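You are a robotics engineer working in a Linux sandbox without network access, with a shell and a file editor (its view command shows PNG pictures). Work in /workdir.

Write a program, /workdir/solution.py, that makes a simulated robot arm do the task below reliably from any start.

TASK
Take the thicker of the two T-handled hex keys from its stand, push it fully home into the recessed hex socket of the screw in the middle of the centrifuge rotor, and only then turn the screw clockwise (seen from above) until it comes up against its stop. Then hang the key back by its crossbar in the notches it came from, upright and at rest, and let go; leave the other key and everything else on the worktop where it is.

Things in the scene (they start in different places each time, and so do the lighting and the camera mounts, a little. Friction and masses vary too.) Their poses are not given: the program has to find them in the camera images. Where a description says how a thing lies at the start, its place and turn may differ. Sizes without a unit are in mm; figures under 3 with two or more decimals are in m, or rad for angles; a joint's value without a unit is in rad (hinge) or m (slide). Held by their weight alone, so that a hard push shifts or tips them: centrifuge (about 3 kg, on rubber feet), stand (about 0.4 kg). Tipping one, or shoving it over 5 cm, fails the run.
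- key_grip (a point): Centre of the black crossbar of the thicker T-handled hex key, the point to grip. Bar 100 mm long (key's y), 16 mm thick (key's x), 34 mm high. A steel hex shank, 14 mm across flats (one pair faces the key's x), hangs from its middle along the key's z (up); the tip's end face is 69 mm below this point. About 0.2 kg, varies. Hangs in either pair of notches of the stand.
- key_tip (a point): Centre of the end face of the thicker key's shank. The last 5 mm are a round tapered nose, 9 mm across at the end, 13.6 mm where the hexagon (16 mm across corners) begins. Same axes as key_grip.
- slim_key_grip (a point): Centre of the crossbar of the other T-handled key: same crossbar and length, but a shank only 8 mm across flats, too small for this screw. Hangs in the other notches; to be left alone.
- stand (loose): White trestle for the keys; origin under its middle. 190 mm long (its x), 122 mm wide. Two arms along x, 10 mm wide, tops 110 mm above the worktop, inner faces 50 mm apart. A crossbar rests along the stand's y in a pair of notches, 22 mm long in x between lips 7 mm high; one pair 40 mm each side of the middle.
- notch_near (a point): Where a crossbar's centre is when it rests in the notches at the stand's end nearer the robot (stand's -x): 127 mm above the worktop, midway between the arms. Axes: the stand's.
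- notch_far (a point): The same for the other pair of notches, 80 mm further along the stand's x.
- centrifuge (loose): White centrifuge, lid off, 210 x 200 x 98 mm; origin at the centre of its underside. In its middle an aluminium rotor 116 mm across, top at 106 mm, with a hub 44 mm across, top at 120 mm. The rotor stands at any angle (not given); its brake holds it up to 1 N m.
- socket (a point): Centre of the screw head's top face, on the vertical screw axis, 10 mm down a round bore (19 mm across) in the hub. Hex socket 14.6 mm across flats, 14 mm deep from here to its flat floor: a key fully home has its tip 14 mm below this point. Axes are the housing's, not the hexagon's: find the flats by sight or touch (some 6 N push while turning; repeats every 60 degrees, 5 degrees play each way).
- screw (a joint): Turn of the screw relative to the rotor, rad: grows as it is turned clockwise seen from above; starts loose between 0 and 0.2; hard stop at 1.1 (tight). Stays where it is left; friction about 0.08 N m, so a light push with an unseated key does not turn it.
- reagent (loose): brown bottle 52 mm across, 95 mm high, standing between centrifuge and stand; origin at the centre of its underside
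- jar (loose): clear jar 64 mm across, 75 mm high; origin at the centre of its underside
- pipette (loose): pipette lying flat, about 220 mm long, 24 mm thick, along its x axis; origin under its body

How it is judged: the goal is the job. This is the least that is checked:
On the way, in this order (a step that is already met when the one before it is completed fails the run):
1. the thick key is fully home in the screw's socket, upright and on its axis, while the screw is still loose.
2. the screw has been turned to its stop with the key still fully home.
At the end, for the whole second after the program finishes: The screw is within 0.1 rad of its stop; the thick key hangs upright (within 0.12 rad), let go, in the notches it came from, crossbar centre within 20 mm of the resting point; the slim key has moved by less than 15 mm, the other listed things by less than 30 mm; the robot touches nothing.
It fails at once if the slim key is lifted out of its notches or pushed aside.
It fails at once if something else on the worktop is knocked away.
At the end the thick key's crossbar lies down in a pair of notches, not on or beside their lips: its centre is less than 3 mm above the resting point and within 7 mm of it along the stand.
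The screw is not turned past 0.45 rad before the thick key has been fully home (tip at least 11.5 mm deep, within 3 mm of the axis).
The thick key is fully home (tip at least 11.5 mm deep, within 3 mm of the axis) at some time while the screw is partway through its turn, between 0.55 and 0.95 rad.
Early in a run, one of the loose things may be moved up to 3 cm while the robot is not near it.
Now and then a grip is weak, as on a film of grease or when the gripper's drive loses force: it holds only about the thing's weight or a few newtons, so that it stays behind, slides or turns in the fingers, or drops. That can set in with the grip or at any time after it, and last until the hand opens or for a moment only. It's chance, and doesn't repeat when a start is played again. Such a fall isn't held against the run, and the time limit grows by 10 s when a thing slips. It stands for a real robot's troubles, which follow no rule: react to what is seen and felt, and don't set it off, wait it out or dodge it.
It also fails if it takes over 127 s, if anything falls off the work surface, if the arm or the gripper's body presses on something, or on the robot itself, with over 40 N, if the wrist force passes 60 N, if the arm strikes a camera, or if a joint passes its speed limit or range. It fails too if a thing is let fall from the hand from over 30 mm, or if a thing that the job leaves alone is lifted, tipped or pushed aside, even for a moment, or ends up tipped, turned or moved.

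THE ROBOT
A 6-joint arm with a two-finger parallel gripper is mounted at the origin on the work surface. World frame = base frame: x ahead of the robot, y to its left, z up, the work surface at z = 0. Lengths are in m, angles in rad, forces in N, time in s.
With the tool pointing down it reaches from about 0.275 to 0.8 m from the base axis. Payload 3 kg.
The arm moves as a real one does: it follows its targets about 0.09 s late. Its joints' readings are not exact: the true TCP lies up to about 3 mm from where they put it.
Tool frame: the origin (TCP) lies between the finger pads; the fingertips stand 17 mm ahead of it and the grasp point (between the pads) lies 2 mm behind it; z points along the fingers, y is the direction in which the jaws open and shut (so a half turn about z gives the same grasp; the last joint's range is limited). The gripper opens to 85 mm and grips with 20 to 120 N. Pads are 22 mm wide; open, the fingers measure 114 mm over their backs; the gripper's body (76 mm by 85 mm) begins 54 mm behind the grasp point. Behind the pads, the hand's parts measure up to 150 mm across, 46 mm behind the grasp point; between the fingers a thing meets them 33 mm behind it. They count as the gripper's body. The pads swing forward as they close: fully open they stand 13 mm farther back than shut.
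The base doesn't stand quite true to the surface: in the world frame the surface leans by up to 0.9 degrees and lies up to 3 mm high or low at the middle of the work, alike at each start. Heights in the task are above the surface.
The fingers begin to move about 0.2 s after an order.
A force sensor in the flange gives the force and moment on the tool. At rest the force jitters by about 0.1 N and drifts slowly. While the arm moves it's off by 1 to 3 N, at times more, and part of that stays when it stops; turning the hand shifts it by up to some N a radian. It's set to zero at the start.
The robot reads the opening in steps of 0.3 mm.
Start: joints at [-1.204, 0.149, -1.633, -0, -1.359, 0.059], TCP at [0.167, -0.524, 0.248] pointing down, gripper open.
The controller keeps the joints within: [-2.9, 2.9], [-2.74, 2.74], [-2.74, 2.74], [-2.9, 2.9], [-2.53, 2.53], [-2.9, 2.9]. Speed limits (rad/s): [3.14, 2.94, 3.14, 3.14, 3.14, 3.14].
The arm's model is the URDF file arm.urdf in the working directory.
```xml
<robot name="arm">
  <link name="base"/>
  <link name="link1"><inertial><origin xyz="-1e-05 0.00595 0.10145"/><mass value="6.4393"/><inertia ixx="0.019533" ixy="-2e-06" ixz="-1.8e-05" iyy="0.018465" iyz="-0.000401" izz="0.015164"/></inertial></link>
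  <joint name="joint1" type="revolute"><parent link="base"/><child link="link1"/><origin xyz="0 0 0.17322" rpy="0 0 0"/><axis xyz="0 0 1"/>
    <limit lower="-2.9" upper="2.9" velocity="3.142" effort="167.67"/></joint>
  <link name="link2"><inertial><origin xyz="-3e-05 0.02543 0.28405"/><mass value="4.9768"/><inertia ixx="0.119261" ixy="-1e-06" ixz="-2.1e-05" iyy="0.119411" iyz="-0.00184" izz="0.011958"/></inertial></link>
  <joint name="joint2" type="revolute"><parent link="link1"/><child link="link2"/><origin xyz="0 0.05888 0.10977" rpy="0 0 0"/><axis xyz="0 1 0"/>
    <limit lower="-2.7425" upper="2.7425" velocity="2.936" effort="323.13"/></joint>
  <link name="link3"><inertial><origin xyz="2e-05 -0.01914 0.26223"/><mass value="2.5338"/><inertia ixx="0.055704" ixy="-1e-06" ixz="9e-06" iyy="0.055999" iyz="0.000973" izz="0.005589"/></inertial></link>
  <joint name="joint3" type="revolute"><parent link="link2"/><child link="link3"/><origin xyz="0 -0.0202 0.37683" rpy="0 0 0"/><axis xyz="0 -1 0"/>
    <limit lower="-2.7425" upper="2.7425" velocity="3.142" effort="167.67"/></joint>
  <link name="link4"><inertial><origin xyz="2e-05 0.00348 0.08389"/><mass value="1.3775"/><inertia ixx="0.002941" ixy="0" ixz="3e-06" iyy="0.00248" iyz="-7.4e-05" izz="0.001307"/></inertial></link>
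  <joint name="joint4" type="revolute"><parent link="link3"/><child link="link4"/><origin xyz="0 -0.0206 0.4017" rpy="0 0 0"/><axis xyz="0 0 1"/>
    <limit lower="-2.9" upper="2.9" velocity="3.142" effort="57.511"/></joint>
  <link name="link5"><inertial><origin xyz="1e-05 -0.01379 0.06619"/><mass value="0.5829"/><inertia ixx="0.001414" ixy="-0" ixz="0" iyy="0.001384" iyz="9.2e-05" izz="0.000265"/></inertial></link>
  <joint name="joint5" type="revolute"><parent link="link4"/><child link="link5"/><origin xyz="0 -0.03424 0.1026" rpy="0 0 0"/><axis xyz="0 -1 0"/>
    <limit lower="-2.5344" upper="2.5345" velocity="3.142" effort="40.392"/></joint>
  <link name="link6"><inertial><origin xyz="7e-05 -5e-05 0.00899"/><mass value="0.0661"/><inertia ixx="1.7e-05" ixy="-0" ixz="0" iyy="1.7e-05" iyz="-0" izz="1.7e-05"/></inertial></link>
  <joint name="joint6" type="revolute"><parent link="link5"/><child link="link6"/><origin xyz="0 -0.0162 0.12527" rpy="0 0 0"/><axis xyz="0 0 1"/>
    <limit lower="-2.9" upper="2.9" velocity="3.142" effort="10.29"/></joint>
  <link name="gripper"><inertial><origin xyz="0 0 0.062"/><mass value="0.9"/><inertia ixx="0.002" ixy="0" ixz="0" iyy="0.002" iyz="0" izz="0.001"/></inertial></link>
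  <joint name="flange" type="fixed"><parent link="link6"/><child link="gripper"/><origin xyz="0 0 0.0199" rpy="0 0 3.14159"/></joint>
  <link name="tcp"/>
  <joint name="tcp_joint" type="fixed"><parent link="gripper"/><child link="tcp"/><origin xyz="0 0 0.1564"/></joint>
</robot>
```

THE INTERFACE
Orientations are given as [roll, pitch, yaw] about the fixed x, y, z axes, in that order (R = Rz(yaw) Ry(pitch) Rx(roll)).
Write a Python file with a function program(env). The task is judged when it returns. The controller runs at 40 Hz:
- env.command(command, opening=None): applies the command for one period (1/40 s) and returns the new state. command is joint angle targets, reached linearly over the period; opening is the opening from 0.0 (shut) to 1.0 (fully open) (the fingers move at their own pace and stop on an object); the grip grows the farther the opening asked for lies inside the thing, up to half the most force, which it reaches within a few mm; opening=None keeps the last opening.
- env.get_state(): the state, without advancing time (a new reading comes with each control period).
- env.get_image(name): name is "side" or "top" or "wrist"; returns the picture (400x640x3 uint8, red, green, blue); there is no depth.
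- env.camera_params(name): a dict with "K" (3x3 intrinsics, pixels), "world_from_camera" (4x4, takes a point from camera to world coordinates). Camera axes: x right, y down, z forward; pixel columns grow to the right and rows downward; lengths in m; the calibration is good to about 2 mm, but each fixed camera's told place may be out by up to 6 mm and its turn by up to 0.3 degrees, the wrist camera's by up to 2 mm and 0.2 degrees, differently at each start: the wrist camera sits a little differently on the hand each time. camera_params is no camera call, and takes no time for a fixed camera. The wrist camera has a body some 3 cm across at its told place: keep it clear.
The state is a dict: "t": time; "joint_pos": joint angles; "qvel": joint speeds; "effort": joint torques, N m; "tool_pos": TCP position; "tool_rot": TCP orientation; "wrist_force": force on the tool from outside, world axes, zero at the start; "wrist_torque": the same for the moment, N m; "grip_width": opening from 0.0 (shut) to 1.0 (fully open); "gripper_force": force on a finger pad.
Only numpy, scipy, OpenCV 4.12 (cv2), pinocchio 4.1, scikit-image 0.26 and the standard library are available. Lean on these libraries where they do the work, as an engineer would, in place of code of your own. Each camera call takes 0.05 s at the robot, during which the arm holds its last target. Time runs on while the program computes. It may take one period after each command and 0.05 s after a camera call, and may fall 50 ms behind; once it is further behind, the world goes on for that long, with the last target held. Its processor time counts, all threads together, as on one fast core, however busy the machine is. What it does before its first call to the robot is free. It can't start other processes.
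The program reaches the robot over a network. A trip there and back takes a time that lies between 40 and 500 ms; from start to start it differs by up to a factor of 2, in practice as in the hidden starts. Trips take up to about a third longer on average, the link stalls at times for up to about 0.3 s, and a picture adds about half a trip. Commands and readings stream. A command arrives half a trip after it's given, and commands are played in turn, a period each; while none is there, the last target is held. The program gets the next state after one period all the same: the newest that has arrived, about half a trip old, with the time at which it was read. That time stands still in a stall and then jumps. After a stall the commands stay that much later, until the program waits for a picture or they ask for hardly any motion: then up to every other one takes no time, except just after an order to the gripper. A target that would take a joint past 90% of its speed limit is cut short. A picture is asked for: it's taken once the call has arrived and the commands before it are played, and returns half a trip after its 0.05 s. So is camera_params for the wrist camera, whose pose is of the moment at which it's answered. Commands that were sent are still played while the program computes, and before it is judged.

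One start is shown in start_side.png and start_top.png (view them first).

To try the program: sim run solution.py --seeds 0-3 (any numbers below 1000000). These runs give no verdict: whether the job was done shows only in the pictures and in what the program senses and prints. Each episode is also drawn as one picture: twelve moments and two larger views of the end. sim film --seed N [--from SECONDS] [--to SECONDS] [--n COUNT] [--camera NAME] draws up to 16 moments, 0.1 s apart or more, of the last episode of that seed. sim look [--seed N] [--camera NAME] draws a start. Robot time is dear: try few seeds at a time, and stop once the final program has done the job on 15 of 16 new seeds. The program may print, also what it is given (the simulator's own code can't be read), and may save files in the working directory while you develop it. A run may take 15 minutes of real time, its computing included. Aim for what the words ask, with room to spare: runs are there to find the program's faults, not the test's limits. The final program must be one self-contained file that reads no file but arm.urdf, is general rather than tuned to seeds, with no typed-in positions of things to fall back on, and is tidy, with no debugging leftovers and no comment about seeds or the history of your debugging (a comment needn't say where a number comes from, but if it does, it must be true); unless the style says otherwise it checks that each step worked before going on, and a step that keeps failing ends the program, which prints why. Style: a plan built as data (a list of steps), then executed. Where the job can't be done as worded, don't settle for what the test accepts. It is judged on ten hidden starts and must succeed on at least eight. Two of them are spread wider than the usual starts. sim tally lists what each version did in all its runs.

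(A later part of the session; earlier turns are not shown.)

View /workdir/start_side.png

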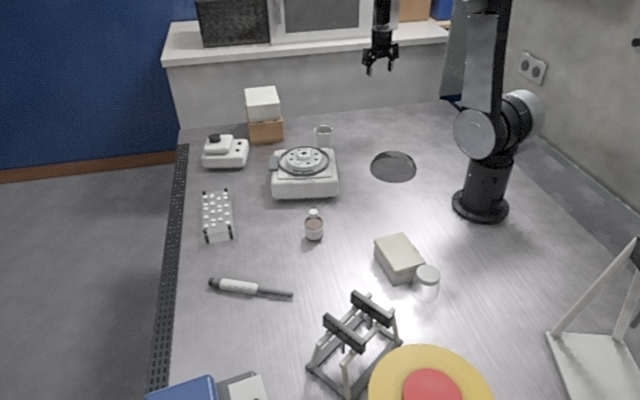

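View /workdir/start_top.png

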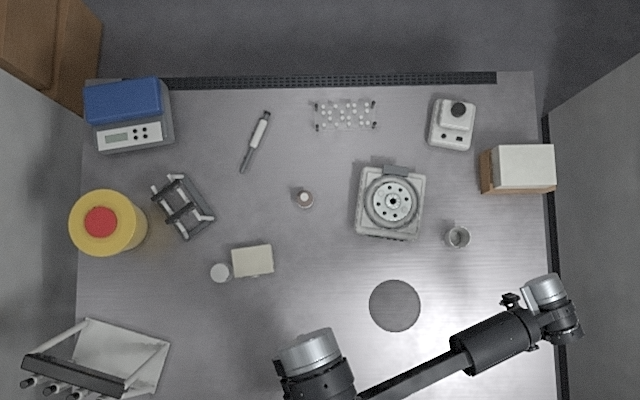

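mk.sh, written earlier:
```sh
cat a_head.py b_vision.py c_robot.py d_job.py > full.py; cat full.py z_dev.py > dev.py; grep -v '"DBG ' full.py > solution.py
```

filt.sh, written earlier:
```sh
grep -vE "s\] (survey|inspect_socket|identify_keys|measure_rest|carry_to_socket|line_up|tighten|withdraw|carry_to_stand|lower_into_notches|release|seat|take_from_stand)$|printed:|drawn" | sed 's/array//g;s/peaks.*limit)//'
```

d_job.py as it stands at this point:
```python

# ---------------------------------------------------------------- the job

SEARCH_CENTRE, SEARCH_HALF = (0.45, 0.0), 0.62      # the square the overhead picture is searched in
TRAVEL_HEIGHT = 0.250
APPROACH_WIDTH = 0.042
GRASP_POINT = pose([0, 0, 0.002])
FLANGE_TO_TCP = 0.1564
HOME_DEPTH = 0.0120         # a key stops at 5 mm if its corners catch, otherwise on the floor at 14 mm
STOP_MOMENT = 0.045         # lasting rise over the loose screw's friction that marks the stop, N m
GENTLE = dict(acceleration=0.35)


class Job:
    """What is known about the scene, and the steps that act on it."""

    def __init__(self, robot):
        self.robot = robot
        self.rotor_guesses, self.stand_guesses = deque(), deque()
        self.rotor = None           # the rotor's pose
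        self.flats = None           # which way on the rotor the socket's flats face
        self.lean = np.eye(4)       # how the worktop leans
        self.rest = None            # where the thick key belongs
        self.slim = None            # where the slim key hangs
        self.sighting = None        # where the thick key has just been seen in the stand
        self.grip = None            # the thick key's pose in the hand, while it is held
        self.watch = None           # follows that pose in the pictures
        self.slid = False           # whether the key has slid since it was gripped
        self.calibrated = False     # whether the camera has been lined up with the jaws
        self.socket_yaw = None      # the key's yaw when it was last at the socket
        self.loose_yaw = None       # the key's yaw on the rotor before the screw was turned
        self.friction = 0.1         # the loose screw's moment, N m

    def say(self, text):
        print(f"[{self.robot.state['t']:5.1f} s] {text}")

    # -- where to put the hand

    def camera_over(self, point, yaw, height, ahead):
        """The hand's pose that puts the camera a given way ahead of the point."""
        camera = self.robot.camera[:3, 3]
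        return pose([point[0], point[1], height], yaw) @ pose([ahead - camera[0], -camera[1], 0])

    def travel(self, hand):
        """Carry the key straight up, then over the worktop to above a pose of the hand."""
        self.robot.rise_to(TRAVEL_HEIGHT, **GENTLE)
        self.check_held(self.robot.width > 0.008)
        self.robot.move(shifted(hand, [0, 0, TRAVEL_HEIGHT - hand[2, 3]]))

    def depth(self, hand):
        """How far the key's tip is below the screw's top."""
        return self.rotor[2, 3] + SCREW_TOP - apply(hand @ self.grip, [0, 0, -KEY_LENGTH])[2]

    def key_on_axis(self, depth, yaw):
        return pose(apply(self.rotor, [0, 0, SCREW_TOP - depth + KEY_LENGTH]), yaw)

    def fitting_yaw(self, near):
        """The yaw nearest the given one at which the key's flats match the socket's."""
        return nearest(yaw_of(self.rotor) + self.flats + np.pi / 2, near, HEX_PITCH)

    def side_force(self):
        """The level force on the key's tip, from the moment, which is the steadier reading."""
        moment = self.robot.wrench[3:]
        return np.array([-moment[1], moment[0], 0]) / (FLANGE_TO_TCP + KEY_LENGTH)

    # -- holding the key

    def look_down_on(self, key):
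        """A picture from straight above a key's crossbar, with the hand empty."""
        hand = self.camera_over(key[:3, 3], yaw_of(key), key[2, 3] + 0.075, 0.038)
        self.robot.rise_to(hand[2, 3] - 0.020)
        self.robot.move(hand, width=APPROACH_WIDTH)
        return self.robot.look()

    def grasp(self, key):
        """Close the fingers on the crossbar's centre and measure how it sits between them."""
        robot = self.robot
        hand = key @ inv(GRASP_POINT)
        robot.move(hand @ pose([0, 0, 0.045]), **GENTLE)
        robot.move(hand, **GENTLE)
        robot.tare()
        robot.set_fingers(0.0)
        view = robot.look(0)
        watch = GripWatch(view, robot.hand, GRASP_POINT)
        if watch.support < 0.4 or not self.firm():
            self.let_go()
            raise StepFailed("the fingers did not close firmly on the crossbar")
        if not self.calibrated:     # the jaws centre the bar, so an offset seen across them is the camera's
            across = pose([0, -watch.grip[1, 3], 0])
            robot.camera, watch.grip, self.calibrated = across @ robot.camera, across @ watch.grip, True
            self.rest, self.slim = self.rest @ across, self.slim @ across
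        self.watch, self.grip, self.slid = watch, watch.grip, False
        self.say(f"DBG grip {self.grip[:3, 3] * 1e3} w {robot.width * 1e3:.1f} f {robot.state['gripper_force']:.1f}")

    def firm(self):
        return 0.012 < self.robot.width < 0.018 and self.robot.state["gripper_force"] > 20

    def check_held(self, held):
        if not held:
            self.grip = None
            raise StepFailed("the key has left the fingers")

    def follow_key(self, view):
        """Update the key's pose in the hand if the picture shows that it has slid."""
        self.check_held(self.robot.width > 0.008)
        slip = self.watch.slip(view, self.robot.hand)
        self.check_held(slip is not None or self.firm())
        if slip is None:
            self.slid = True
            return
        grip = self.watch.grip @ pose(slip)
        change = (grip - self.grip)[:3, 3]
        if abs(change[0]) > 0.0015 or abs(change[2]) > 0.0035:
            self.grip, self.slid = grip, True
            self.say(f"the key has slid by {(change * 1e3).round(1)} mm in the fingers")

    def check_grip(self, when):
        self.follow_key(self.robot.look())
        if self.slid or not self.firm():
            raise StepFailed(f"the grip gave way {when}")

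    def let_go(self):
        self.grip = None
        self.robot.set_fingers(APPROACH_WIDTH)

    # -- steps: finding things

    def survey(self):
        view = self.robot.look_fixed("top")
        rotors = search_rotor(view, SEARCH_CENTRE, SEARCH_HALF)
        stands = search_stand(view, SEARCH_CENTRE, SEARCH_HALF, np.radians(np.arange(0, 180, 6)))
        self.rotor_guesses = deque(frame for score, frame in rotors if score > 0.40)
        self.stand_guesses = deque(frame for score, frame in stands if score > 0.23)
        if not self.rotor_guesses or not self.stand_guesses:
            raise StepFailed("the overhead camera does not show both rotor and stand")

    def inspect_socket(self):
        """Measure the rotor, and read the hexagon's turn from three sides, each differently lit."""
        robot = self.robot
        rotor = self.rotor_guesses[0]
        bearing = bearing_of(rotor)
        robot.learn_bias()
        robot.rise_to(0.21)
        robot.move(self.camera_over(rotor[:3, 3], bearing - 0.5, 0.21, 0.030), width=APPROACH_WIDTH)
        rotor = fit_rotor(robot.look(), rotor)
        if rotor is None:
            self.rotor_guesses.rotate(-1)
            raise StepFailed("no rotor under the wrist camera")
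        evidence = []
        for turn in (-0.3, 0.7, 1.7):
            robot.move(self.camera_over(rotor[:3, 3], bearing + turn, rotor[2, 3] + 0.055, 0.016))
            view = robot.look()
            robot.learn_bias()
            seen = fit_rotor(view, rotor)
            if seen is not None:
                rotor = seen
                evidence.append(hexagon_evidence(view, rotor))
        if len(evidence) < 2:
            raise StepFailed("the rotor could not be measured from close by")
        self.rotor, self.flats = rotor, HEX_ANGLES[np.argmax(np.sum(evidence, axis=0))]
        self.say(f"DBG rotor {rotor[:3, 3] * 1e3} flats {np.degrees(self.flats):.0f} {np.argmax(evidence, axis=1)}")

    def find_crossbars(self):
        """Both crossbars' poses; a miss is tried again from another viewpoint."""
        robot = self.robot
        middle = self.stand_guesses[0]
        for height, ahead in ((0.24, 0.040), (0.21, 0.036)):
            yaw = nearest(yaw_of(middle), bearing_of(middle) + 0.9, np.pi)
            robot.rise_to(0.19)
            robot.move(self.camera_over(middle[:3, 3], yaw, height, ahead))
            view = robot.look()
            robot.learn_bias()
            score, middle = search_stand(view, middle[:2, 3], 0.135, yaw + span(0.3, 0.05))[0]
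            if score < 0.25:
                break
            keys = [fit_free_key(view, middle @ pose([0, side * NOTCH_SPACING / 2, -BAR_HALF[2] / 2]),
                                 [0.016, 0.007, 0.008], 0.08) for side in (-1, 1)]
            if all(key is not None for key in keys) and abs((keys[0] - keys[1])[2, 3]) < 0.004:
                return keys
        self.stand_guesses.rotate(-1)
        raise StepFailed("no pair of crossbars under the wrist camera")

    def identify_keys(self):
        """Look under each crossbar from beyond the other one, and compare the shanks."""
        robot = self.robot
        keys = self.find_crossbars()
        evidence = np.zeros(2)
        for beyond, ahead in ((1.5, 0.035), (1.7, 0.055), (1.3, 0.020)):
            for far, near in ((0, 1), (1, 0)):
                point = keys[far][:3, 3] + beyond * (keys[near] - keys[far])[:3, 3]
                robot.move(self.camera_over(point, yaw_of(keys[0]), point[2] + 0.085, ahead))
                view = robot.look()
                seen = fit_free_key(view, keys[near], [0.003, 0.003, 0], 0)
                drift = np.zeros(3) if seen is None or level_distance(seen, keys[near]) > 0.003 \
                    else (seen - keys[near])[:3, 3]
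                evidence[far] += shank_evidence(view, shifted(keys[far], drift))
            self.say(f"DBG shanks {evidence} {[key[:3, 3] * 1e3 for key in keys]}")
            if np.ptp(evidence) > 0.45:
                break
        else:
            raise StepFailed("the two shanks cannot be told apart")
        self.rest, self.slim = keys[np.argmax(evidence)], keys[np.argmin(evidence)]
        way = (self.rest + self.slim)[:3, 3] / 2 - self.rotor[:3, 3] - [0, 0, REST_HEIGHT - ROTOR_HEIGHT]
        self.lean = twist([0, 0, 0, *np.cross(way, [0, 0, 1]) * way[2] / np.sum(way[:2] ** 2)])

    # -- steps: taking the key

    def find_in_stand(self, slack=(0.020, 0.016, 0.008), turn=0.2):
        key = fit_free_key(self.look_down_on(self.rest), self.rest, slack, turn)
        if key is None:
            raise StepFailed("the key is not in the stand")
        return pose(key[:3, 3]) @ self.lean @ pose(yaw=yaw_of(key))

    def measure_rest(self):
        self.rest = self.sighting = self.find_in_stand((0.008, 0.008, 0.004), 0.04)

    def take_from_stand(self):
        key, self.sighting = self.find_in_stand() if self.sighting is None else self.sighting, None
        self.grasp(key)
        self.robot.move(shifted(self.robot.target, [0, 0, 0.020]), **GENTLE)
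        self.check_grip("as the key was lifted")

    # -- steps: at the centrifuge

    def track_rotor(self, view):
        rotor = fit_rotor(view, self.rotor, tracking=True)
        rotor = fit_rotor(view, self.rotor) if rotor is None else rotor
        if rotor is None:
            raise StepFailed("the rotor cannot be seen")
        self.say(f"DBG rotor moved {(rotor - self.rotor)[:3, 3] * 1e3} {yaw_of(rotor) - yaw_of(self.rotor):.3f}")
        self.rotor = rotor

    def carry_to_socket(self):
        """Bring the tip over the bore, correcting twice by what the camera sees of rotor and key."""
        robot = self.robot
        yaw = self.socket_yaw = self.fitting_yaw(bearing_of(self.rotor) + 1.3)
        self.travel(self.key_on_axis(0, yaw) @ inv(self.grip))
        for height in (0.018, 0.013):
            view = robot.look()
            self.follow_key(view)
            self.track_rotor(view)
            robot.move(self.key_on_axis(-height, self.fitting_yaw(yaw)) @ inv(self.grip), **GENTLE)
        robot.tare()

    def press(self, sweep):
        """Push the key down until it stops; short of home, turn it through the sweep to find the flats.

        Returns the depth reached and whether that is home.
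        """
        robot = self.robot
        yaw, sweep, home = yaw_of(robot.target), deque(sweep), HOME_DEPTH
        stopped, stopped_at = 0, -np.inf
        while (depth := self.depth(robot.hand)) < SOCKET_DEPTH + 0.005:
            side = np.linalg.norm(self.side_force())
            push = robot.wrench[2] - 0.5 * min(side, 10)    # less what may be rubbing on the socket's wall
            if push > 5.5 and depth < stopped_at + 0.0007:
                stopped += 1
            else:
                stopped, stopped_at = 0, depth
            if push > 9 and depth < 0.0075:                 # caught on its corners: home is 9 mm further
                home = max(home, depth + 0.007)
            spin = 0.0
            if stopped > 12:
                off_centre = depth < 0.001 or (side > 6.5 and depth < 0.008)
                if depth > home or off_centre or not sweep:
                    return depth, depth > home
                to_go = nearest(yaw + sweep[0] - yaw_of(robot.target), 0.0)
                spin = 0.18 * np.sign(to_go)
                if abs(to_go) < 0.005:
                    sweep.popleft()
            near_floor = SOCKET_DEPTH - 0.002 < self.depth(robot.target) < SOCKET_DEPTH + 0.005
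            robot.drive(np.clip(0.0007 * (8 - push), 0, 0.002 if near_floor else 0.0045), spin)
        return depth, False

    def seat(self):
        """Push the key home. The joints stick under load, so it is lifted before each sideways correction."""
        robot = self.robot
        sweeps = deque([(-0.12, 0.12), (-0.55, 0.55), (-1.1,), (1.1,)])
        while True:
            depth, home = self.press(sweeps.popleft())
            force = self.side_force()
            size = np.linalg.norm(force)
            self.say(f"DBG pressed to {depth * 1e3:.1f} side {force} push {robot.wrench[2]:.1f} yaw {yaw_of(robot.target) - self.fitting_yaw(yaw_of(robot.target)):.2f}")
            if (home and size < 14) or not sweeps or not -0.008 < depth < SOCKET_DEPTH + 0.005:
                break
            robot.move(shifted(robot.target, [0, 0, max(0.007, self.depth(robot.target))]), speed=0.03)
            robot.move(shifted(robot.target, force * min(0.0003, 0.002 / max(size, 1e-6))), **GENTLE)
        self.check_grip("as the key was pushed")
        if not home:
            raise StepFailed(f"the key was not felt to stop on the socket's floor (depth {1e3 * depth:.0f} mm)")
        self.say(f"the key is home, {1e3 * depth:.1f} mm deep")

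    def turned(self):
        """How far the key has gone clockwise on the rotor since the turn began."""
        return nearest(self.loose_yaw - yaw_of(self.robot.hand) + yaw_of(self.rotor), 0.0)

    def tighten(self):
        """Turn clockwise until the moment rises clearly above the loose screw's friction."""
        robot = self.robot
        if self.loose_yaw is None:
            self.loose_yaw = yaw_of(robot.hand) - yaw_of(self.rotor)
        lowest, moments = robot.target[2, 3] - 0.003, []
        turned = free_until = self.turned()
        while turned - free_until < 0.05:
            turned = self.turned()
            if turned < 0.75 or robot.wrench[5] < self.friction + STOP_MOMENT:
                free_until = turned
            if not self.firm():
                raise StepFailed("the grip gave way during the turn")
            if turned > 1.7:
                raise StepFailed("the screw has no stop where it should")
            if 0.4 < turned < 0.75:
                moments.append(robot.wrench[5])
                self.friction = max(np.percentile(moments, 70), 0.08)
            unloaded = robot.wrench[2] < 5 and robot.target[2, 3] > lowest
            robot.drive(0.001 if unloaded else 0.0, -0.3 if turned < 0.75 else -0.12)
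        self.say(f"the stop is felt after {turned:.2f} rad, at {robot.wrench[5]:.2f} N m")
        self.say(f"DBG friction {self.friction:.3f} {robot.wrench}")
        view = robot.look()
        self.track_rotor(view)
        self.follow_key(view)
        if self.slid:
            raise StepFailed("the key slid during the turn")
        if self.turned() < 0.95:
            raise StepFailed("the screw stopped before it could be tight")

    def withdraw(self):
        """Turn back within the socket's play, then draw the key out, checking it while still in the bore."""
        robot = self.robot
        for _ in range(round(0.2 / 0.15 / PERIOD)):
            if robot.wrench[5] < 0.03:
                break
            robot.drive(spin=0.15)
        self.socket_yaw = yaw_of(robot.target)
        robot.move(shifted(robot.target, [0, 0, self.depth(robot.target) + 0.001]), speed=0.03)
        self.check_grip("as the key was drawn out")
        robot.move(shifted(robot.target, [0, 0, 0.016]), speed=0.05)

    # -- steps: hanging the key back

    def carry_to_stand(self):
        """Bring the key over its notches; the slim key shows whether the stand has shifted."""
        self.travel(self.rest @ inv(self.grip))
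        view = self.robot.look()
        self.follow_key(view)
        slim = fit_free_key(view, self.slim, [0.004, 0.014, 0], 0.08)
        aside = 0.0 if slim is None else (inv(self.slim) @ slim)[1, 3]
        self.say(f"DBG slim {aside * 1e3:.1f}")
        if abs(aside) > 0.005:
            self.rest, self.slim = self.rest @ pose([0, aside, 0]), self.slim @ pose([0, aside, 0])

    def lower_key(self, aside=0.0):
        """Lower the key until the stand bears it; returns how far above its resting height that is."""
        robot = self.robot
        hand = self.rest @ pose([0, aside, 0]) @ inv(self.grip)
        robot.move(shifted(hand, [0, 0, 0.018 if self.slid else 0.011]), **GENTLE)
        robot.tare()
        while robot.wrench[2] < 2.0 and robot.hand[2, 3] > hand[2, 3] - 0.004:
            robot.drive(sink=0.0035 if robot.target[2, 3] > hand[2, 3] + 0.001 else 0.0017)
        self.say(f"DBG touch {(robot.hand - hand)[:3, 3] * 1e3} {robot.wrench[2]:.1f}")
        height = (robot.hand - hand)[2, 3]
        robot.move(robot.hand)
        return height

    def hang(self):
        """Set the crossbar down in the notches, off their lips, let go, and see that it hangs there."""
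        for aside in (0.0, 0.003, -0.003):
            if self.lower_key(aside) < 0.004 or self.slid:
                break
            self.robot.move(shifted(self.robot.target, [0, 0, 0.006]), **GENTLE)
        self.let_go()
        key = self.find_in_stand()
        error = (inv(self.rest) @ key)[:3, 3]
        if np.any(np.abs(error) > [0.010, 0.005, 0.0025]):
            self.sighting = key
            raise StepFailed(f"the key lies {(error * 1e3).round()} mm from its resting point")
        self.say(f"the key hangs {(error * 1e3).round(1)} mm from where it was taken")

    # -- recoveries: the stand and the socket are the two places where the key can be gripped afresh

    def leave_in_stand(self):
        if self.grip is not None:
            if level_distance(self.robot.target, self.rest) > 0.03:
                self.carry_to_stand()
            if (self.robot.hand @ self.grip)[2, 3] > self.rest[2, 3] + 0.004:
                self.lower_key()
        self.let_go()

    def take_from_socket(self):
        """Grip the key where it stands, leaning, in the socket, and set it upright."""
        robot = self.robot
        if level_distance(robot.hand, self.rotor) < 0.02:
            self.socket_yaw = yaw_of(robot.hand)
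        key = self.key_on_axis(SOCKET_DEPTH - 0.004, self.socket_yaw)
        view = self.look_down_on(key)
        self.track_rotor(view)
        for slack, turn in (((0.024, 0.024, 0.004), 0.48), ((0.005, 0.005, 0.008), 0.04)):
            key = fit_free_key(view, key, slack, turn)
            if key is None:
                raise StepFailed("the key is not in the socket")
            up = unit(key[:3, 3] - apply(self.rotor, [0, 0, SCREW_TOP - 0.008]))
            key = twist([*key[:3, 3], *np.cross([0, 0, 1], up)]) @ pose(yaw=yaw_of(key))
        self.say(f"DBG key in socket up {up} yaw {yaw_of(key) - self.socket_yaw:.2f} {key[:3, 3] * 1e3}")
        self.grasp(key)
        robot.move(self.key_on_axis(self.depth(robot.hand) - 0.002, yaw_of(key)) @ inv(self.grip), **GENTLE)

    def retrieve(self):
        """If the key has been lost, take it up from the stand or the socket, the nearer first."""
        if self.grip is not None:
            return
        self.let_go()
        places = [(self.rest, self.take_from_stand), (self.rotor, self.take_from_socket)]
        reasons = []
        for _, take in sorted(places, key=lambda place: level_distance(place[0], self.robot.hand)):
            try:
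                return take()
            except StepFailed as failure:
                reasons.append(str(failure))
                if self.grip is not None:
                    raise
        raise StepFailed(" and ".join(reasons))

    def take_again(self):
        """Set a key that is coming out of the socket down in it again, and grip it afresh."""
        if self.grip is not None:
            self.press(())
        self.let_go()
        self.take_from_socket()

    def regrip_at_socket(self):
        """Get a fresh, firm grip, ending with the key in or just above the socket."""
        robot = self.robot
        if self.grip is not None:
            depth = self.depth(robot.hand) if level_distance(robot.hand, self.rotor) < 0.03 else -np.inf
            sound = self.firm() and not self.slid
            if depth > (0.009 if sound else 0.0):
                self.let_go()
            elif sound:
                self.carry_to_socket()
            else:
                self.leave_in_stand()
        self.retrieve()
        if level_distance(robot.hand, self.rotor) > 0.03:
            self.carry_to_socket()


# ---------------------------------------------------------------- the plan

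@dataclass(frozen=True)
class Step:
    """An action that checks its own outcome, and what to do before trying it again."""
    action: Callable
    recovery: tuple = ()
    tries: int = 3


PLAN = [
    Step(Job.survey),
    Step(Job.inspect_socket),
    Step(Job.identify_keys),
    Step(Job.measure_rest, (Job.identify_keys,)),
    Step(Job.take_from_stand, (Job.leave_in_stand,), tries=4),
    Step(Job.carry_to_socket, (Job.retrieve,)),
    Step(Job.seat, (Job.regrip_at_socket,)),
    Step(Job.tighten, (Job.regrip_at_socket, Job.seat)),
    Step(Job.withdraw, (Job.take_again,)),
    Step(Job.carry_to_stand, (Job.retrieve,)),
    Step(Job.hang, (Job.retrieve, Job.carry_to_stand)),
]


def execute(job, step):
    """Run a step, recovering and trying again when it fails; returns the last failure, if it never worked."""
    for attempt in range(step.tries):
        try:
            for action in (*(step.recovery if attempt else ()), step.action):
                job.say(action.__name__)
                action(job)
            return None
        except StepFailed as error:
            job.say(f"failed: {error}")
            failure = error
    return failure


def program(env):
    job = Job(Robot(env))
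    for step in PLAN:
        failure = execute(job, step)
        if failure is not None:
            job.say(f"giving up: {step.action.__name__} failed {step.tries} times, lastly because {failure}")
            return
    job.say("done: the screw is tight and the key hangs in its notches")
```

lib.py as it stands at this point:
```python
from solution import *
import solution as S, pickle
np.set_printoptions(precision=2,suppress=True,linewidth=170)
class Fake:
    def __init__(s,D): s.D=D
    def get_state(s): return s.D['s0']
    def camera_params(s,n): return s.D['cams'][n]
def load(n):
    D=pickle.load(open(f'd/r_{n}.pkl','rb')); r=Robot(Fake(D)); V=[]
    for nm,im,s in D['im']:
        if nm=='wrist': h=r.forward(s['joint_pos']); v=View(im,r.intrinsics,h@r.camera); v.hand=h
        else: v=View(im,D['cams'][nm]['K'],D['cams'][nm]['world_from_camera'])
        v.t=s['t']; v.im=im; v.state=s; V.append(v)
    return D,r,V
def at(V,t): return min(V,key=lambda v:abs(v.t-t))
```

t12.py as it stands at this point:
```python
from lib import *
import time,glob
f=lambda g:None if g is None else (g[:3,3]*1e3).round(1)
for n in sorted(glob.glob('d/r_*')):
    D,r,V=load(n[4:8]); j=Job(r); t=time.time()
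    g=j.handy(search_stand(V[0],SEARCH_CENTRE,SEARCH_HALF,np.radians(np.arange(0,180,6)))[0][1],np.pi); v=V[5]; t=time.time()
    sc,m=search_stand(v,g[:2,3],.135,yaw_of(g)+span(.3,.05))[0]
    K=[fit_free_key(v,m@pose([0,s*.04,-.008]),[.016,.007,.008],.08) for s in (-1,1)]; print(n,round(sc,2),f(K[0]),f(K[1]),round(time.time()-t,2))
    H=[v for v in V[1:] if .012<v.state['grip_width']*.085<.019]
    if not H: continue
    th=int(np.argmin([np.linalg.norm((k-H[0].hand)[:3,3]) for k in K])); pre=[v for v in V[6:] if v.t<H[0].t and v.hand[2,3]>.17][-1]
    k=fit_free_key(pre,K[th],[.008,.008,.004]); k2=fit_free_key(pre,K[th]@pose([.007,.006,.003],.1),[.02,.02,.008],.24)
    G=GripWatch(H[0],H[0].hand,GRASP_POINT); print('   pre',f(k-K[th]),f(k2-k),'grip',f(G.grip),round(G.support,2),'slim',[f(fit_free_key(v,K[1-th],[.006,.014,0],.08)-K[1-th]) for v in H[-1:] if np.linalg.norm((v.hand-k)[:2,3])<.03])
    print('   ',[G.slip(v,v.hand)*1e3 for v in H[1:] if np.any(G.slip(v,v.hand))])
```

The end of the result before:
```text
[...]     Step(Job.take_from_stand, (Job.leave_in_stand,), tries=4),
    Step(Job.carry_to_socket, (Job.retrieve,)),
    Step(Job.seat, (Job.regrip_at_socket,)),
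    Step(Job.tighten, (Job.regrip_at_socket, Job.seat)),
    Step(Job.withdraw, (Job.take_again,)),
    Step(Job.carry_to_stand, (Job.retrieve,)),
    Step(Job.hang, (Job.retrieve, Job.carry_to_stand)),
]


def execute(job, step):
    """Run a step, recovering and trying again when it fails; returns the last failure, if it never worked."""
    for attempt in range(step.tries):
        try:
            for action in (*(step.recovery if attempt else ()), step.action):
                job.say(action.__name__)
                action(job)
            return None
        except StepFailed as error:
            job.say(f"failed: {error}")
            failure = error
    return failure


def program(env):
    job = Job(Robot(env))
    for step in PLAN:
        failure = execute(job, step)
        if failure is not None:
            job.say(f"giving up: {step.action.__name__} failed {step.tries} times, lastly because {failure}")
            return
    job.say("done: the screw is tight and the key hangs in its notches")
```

```bash
cd /workdir; python - <<'E'
s=open('d_job.py').read()
s=s.replace('''        yaw, sweep, home = yaw_of(robot.target), deque(sweep), HOME_DEPTH
''','''        yaw, sweep = yaw_of(robot.target), deque(sweep)
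''').replace('''            if push > 9 and depth < 0.0075:                 # caught on its corners: home is 9 mm further
                home = max(home, depth + 0.007)
''','').replace("depth > home or","depth > HOME_DEPTH or").replace("return depth, depth > home","break").replace("        return depth, False\n","        return depth\n").replace("Returns the depth reached and whether that is home.","Returns the depth reached.")
s=s.replace("            depth, home = self.press(sweeps.popleft())\n            force = self.side_force()\n            size = np.linalg.norm(force)","            depth, force = self.press(sweeps.popleft()), self.side_force()\n            home, size = HOME_DEPTH < depth < TOO_DEEP, np.linalg.norm(force)")
s=s.replace("SOCKET_DEPTH + 0.005","TOO_DEEP").replace("STOP_MOMENT = ","TOO_DEEP = 0.0190           # if the hand gets this far, the key is sliding up in the fingers\nSTOP_MOMENT = ",1)
a=s.index("    def tighten("); b=s.index('        self.say(f"the stop is felt')
s=s[:a]+'''    def running_friction(self, turned):
        """The loose screw's moment over the stretch of the turn just past."""
        recent = [moment for angle, moment in self.moments if 0.12 < turned - angle < 0.45]
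        return max(np.percentile(recent, 70), 0.08) if recent else 0.1

    def tighten(self):
        """Turn clockwise, only while the socket's floor pushes back, until the moment rises and stays up."""
        robot = self.robot
        if self.loose_yaw is None:
            self.loose_yaw = yaw_of(robot.hand) - yaw_of(self.rotor)
        turned = free_until = self.turned()
        while turned - free_until < 0.05:
            turned, push, moment = self.turned(), robot.wrench[2], robot.wrench[5]
            self.moments.append((turned, moment))
            if turned < 0.75 or moment < self.running_friction(turned) + STOP_MOMENT:
                free_until = turned
            if not self.firm() or self.depth(robot.hand) > TOO_DEEP:
                raise StepFailed("the grip gave way during the turn")
            if turned > 1.7:
                raise StepFailed("the screw has no stop where it should")
            if push < 4:
                robot.drive(sink=0.002)
            else:
                robot.drive(spin=-0.3 if turned < 0.75 else -0.12)
'''+s[b:]
s=s.replace("self.friction = 0.1         # the loose screw's moment, N m","self.moments = []           # (angle, moment) along the turn").replace("friction {self.friction:.3f}","friction {self.running_friction(turned):.3f} depth {self.depth(robot.hand)*1e3:.1f}")
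s=s.replace("bearing - 0.5, 0.21, 0.030)","bearing - 0.5, 0.22, 0.038)")
s=s.replace('''            score, middle = search_stand(view, middle[:2, 3], 0.135, yaw + span(0.3, 0.05))[0]
            if score < 0.25:
                break
''','''            expected = middle
            score, middle = search_stand(view, expected[:2, 3], 0.135, yaw + span(0.3, 0.05))[0]
            if score < 0.25:
                break
            if level_distance(middle, expected) > 0.020:
                continue
''').replace("((0.24, 0.040), (0.21, 0.036))","((0.24, 0.040), (0.22, 0.038), (0.21, 0.034))").replace("a miss is tried again from another viewpoint","a miss or an off-centre view is tried again from another viewpoint")
s=s.replace('''        key, self.sighting = self.find_in_stand() if self.sighting is None else self.sighting, None
''','''        key = self.find_in_stand() if self.sighting is None else self.sighting
        self.sighting = None
''')
s=s.replace('''                drift = np.zeros(3) if seen is None or level_distance(seen, keys[near]) > 0.003 \\
                    else (seen - keys[near])[:3, 3]
''','''                trusted = seen is not None and level_distance(seen, keys[near]) < 0.003
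                drift = (seen - keys[near])[:3, 3] if trusted else np.zeros(3)
''')
s=s.replace('''    def retrieve(self):''','''    def retrieve(self):''').replace('''                return take()
''','''                take()
                return
''')
open('d_job.py','w').write(s)
s=open('lib.py').read().replace("    def get_state","    def command(s,*a): return s.D['s0']\n    def get_state");open('lib.py','w').write(s)
s=open('t12.py').read().replace("g=j.handy(search_stand(V[0],SEARCH_CENTRE,SEARCH_HALF,np.radians(np.arange(0,180,6)))[0][1],np.pi)","g=search_stand(V[0],SEARCH_CENTRE,SEARCH_HALF,np.radians(np.arange(0,180,6)))[0][1]; g=pose(g[:3,3],nearest(yaw_of(g),bearing_of(g)+.9,np.pi))").replace("    print('   ',[G.slip","    #");open('t12.py','w').write(s)
E
sh mk.sh; (cat dev.py; cat <<'E'
_i=Job.inspect_socket
def bad(self): _i(self); self.flats+=0.45
PLAN[1]=Step(bad)
E
) > f_f.py; python t12.py 2>&1 | tail -50;  sim run f_f.py --seeds 14 | sh filt.sh
```

```text
d/r_0073.pkl 0.56 [466.  312.6 129. ] [392.3 282.4 127.7] 0.66
   pre [-1.6  0.3 -1.2] [-0.  0.  0.] grip [0.1 1.9 2.1] 0.97 slim [array([-3.2, -0.6,  0. ])]
d/r_0136.pkl 0.58 [661.5 204.6 126.2] [587.4 235.6 127. ] 0.64
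   pre [ 0.4 -0.1  0.3] [ 0.   0.  -0.1] grip [-0.3 -0.6  2. ] 1.0 slim []
d/r_2231.pkl 0.61 [490.7 375.7 128.5] [429.7 325.3 127.5] 0.65
   pre [ 0.2 -1.6 -0.9] [0. 0. 0.] grip [1.6 0.1 2. ] 1.0 slim [array([-1.7, -0.6,  1.1])]
d/r_2595.pkl 0.49 [466.6 363.3 127.3] [387.2 359.7 126.8] 0.66
   pre [ 0.3 -0.2 -0.5] [ 0.  -0.  -0.1] grip [ 0.7 -0.3  2. ] 1.0 slim [array([0.1, 0.7, 0.7])]
d/r_2650.pkl 0.55 [612.8 203.5 124.7] [533.5 204.8 125.8] 0.6
   pre [-0.5  1.  -0.4] [0. 0. 0.] grip [-1.6  1.4  2. ] 1.0 slim []
d/r_3020.pkl 0.5 [516.6 359.7 127.4] [438.2 347.2 128. ] 0.62
   pre [-0.5  1.5 -0. ] [-0.  0.  0.] grip [-1.6 -0.6  1.5] 1.0 slim [array([-1.1,  0.3,  0.6])]
d/r_3709.pkl 0.69 [629.3 272.6 124.6] [551.1 291.4 125. ] 0.67
   pre [-1.   0.8 -0.5] [-0. -0. -0.] grip [ 0.  -0.1  2.5] 0.97 slim [array([-1.2,  1.2,  0.1])]
d/r_3802.pkl 0.45 [511.8 147.6 125.8] [435.5 124.1 124.9] 0.64
   pre [-1.  -0.2 -1.1] [-0.  0.  0.] grip [ 0.3 -0.4  1.9] 1.0 slim [array([-2. ,  0.4,  0.2])]
d/r_4084.pkl 0.57 [446.1 259.4 126.4] [376.1 222.7 124.7] 0.64
   pre [-1.6  0.5 -0.1] [-0.   0.   0.1] grip [-0.9 -0.1  1.7] 1.0 slim [array([-1. ,  0.2,  0.6])]
d/r_4599.pkl 0.67 [542.1 203.2 125.1] [483.  254.9 127. ] 0.67
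   pre [ 0.  -0.3  0.1] [0. 0. 0.] grip [-0.1  1.3  2.1] 0.9 slim [array([-0.8,  1. ,  0.1])]
d/r_6943.pkl 0.53 [527.8 246.3 128.4] [478.6 305.9 128.3] 0.67
   pre [-0.6 -0.  -0.5] [ 0.  0. -0.] grip [-0.2 -1.   1.7] 0.97 slim [array([ 0. ,  0.1, -0.1])]
d/r_7115.pkl 0.53 [586.1 287.7 127.3] [507.7 297.  127.1] 0.68
   pre [ 0.5 -0.  -0.1] [0.  0.  0.1] grip [0.8 0.1 2. ] 1.0 slim [array([-0.5,  0.6,  0.6])]
d/r_9431.pkl 0.65 [518.  235.8 126.5] [438.7 240.9 127.1] 0.66
   pre [ 0.9  0.6 -0.3] [ 0. -0. -0.] grip [0.4 0.8 2. ] 1.0 slim [array([-0.1,  1. ,  0.3])]
d/r_9466.pkl 0.58 [578.7 191.5 123.5] [498.9 188.1 124.8] 0.61
   pre [-0.5  1.1 -0.2] [ 0.  0. -0.] grip [-0.9  1.2  2. ] 0.97 slim [array([-1.9, -0.1,  0.1])]
d/r_9621.pkl 0.63 [524.5 179.4 124.7] [448.2 199.8 125.4] 0.64
   pre [-0.6  0.6 -0.3] [-0.  -0.  -0.1] grip [ 0.5 -0.4  2.2] 1.0 slim [array([0.2, 0.8, 0.3])]
d/r_9763.pkl 0.7 [535.7 306.8 127.6] [463.7 342.5 127.4] 0.63
   pre [-0.2  0.   0. ] [-0. -0.  0.] grip [ 0.1 -0.8  1.9] 1.0 slim [array([-0.1,  0.7,  1. ])]
seed 14: ran (69.89 s, 1.93 s of it while the program computed)
  : {'wrist_N': 23.9, 'joint_speed': 0.53}
    [  0.2 s] bad
    [ 10.3 s] DBG rotor [ 561.02 -220.81  100.52] flats 12 [13 11 12]
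    [ 17.9 s] DBG shanks [-0.75  0.24] [([511.81, 147.62, 125.86]), ([435.51, 124.12, 124.94])]
    [ 23.3 s] DBG grip [0.27 0.   1.91] w 15.3 f 59.9
    [ 28.7 s] DBG rotor moved [-0.36  0.05 -0.12] 0.001
    [ 30.5 s] DBG rotor moved [0.03 0.03 0.07] 0.001
    [ 39.7 s] DBG pressed to 12.2 side [-4.19 -3.96  0.  ] push 11.1 yaw -0.10
    [ 40.5 s] the key is home, 12.2 mm deep
    [ 50.5 s] the stop is felt after 1.49 rad, at 0.22 N m
    [ 50.5 s] DBG friction 0.108 depth 15.8 [-10.68  14.54  16.26   3.39   2.26   0.22]
    [ 51.3 s] DBG rotor moved [-0.27  1.59  0.09] 0.002
    [ 58.5 s] DBG slim 1.9
    [ 64.3 s] DBG touch [-0.13  0.3  -0.34] 2.0
    [ 67.5 s] the key hangs [0.1 0.2 0.7] mm from where it was taken
    [ 67.5 s] done: the screw is tight and the key hangs in its notches
    d/r_3802.pkl
1 run
```

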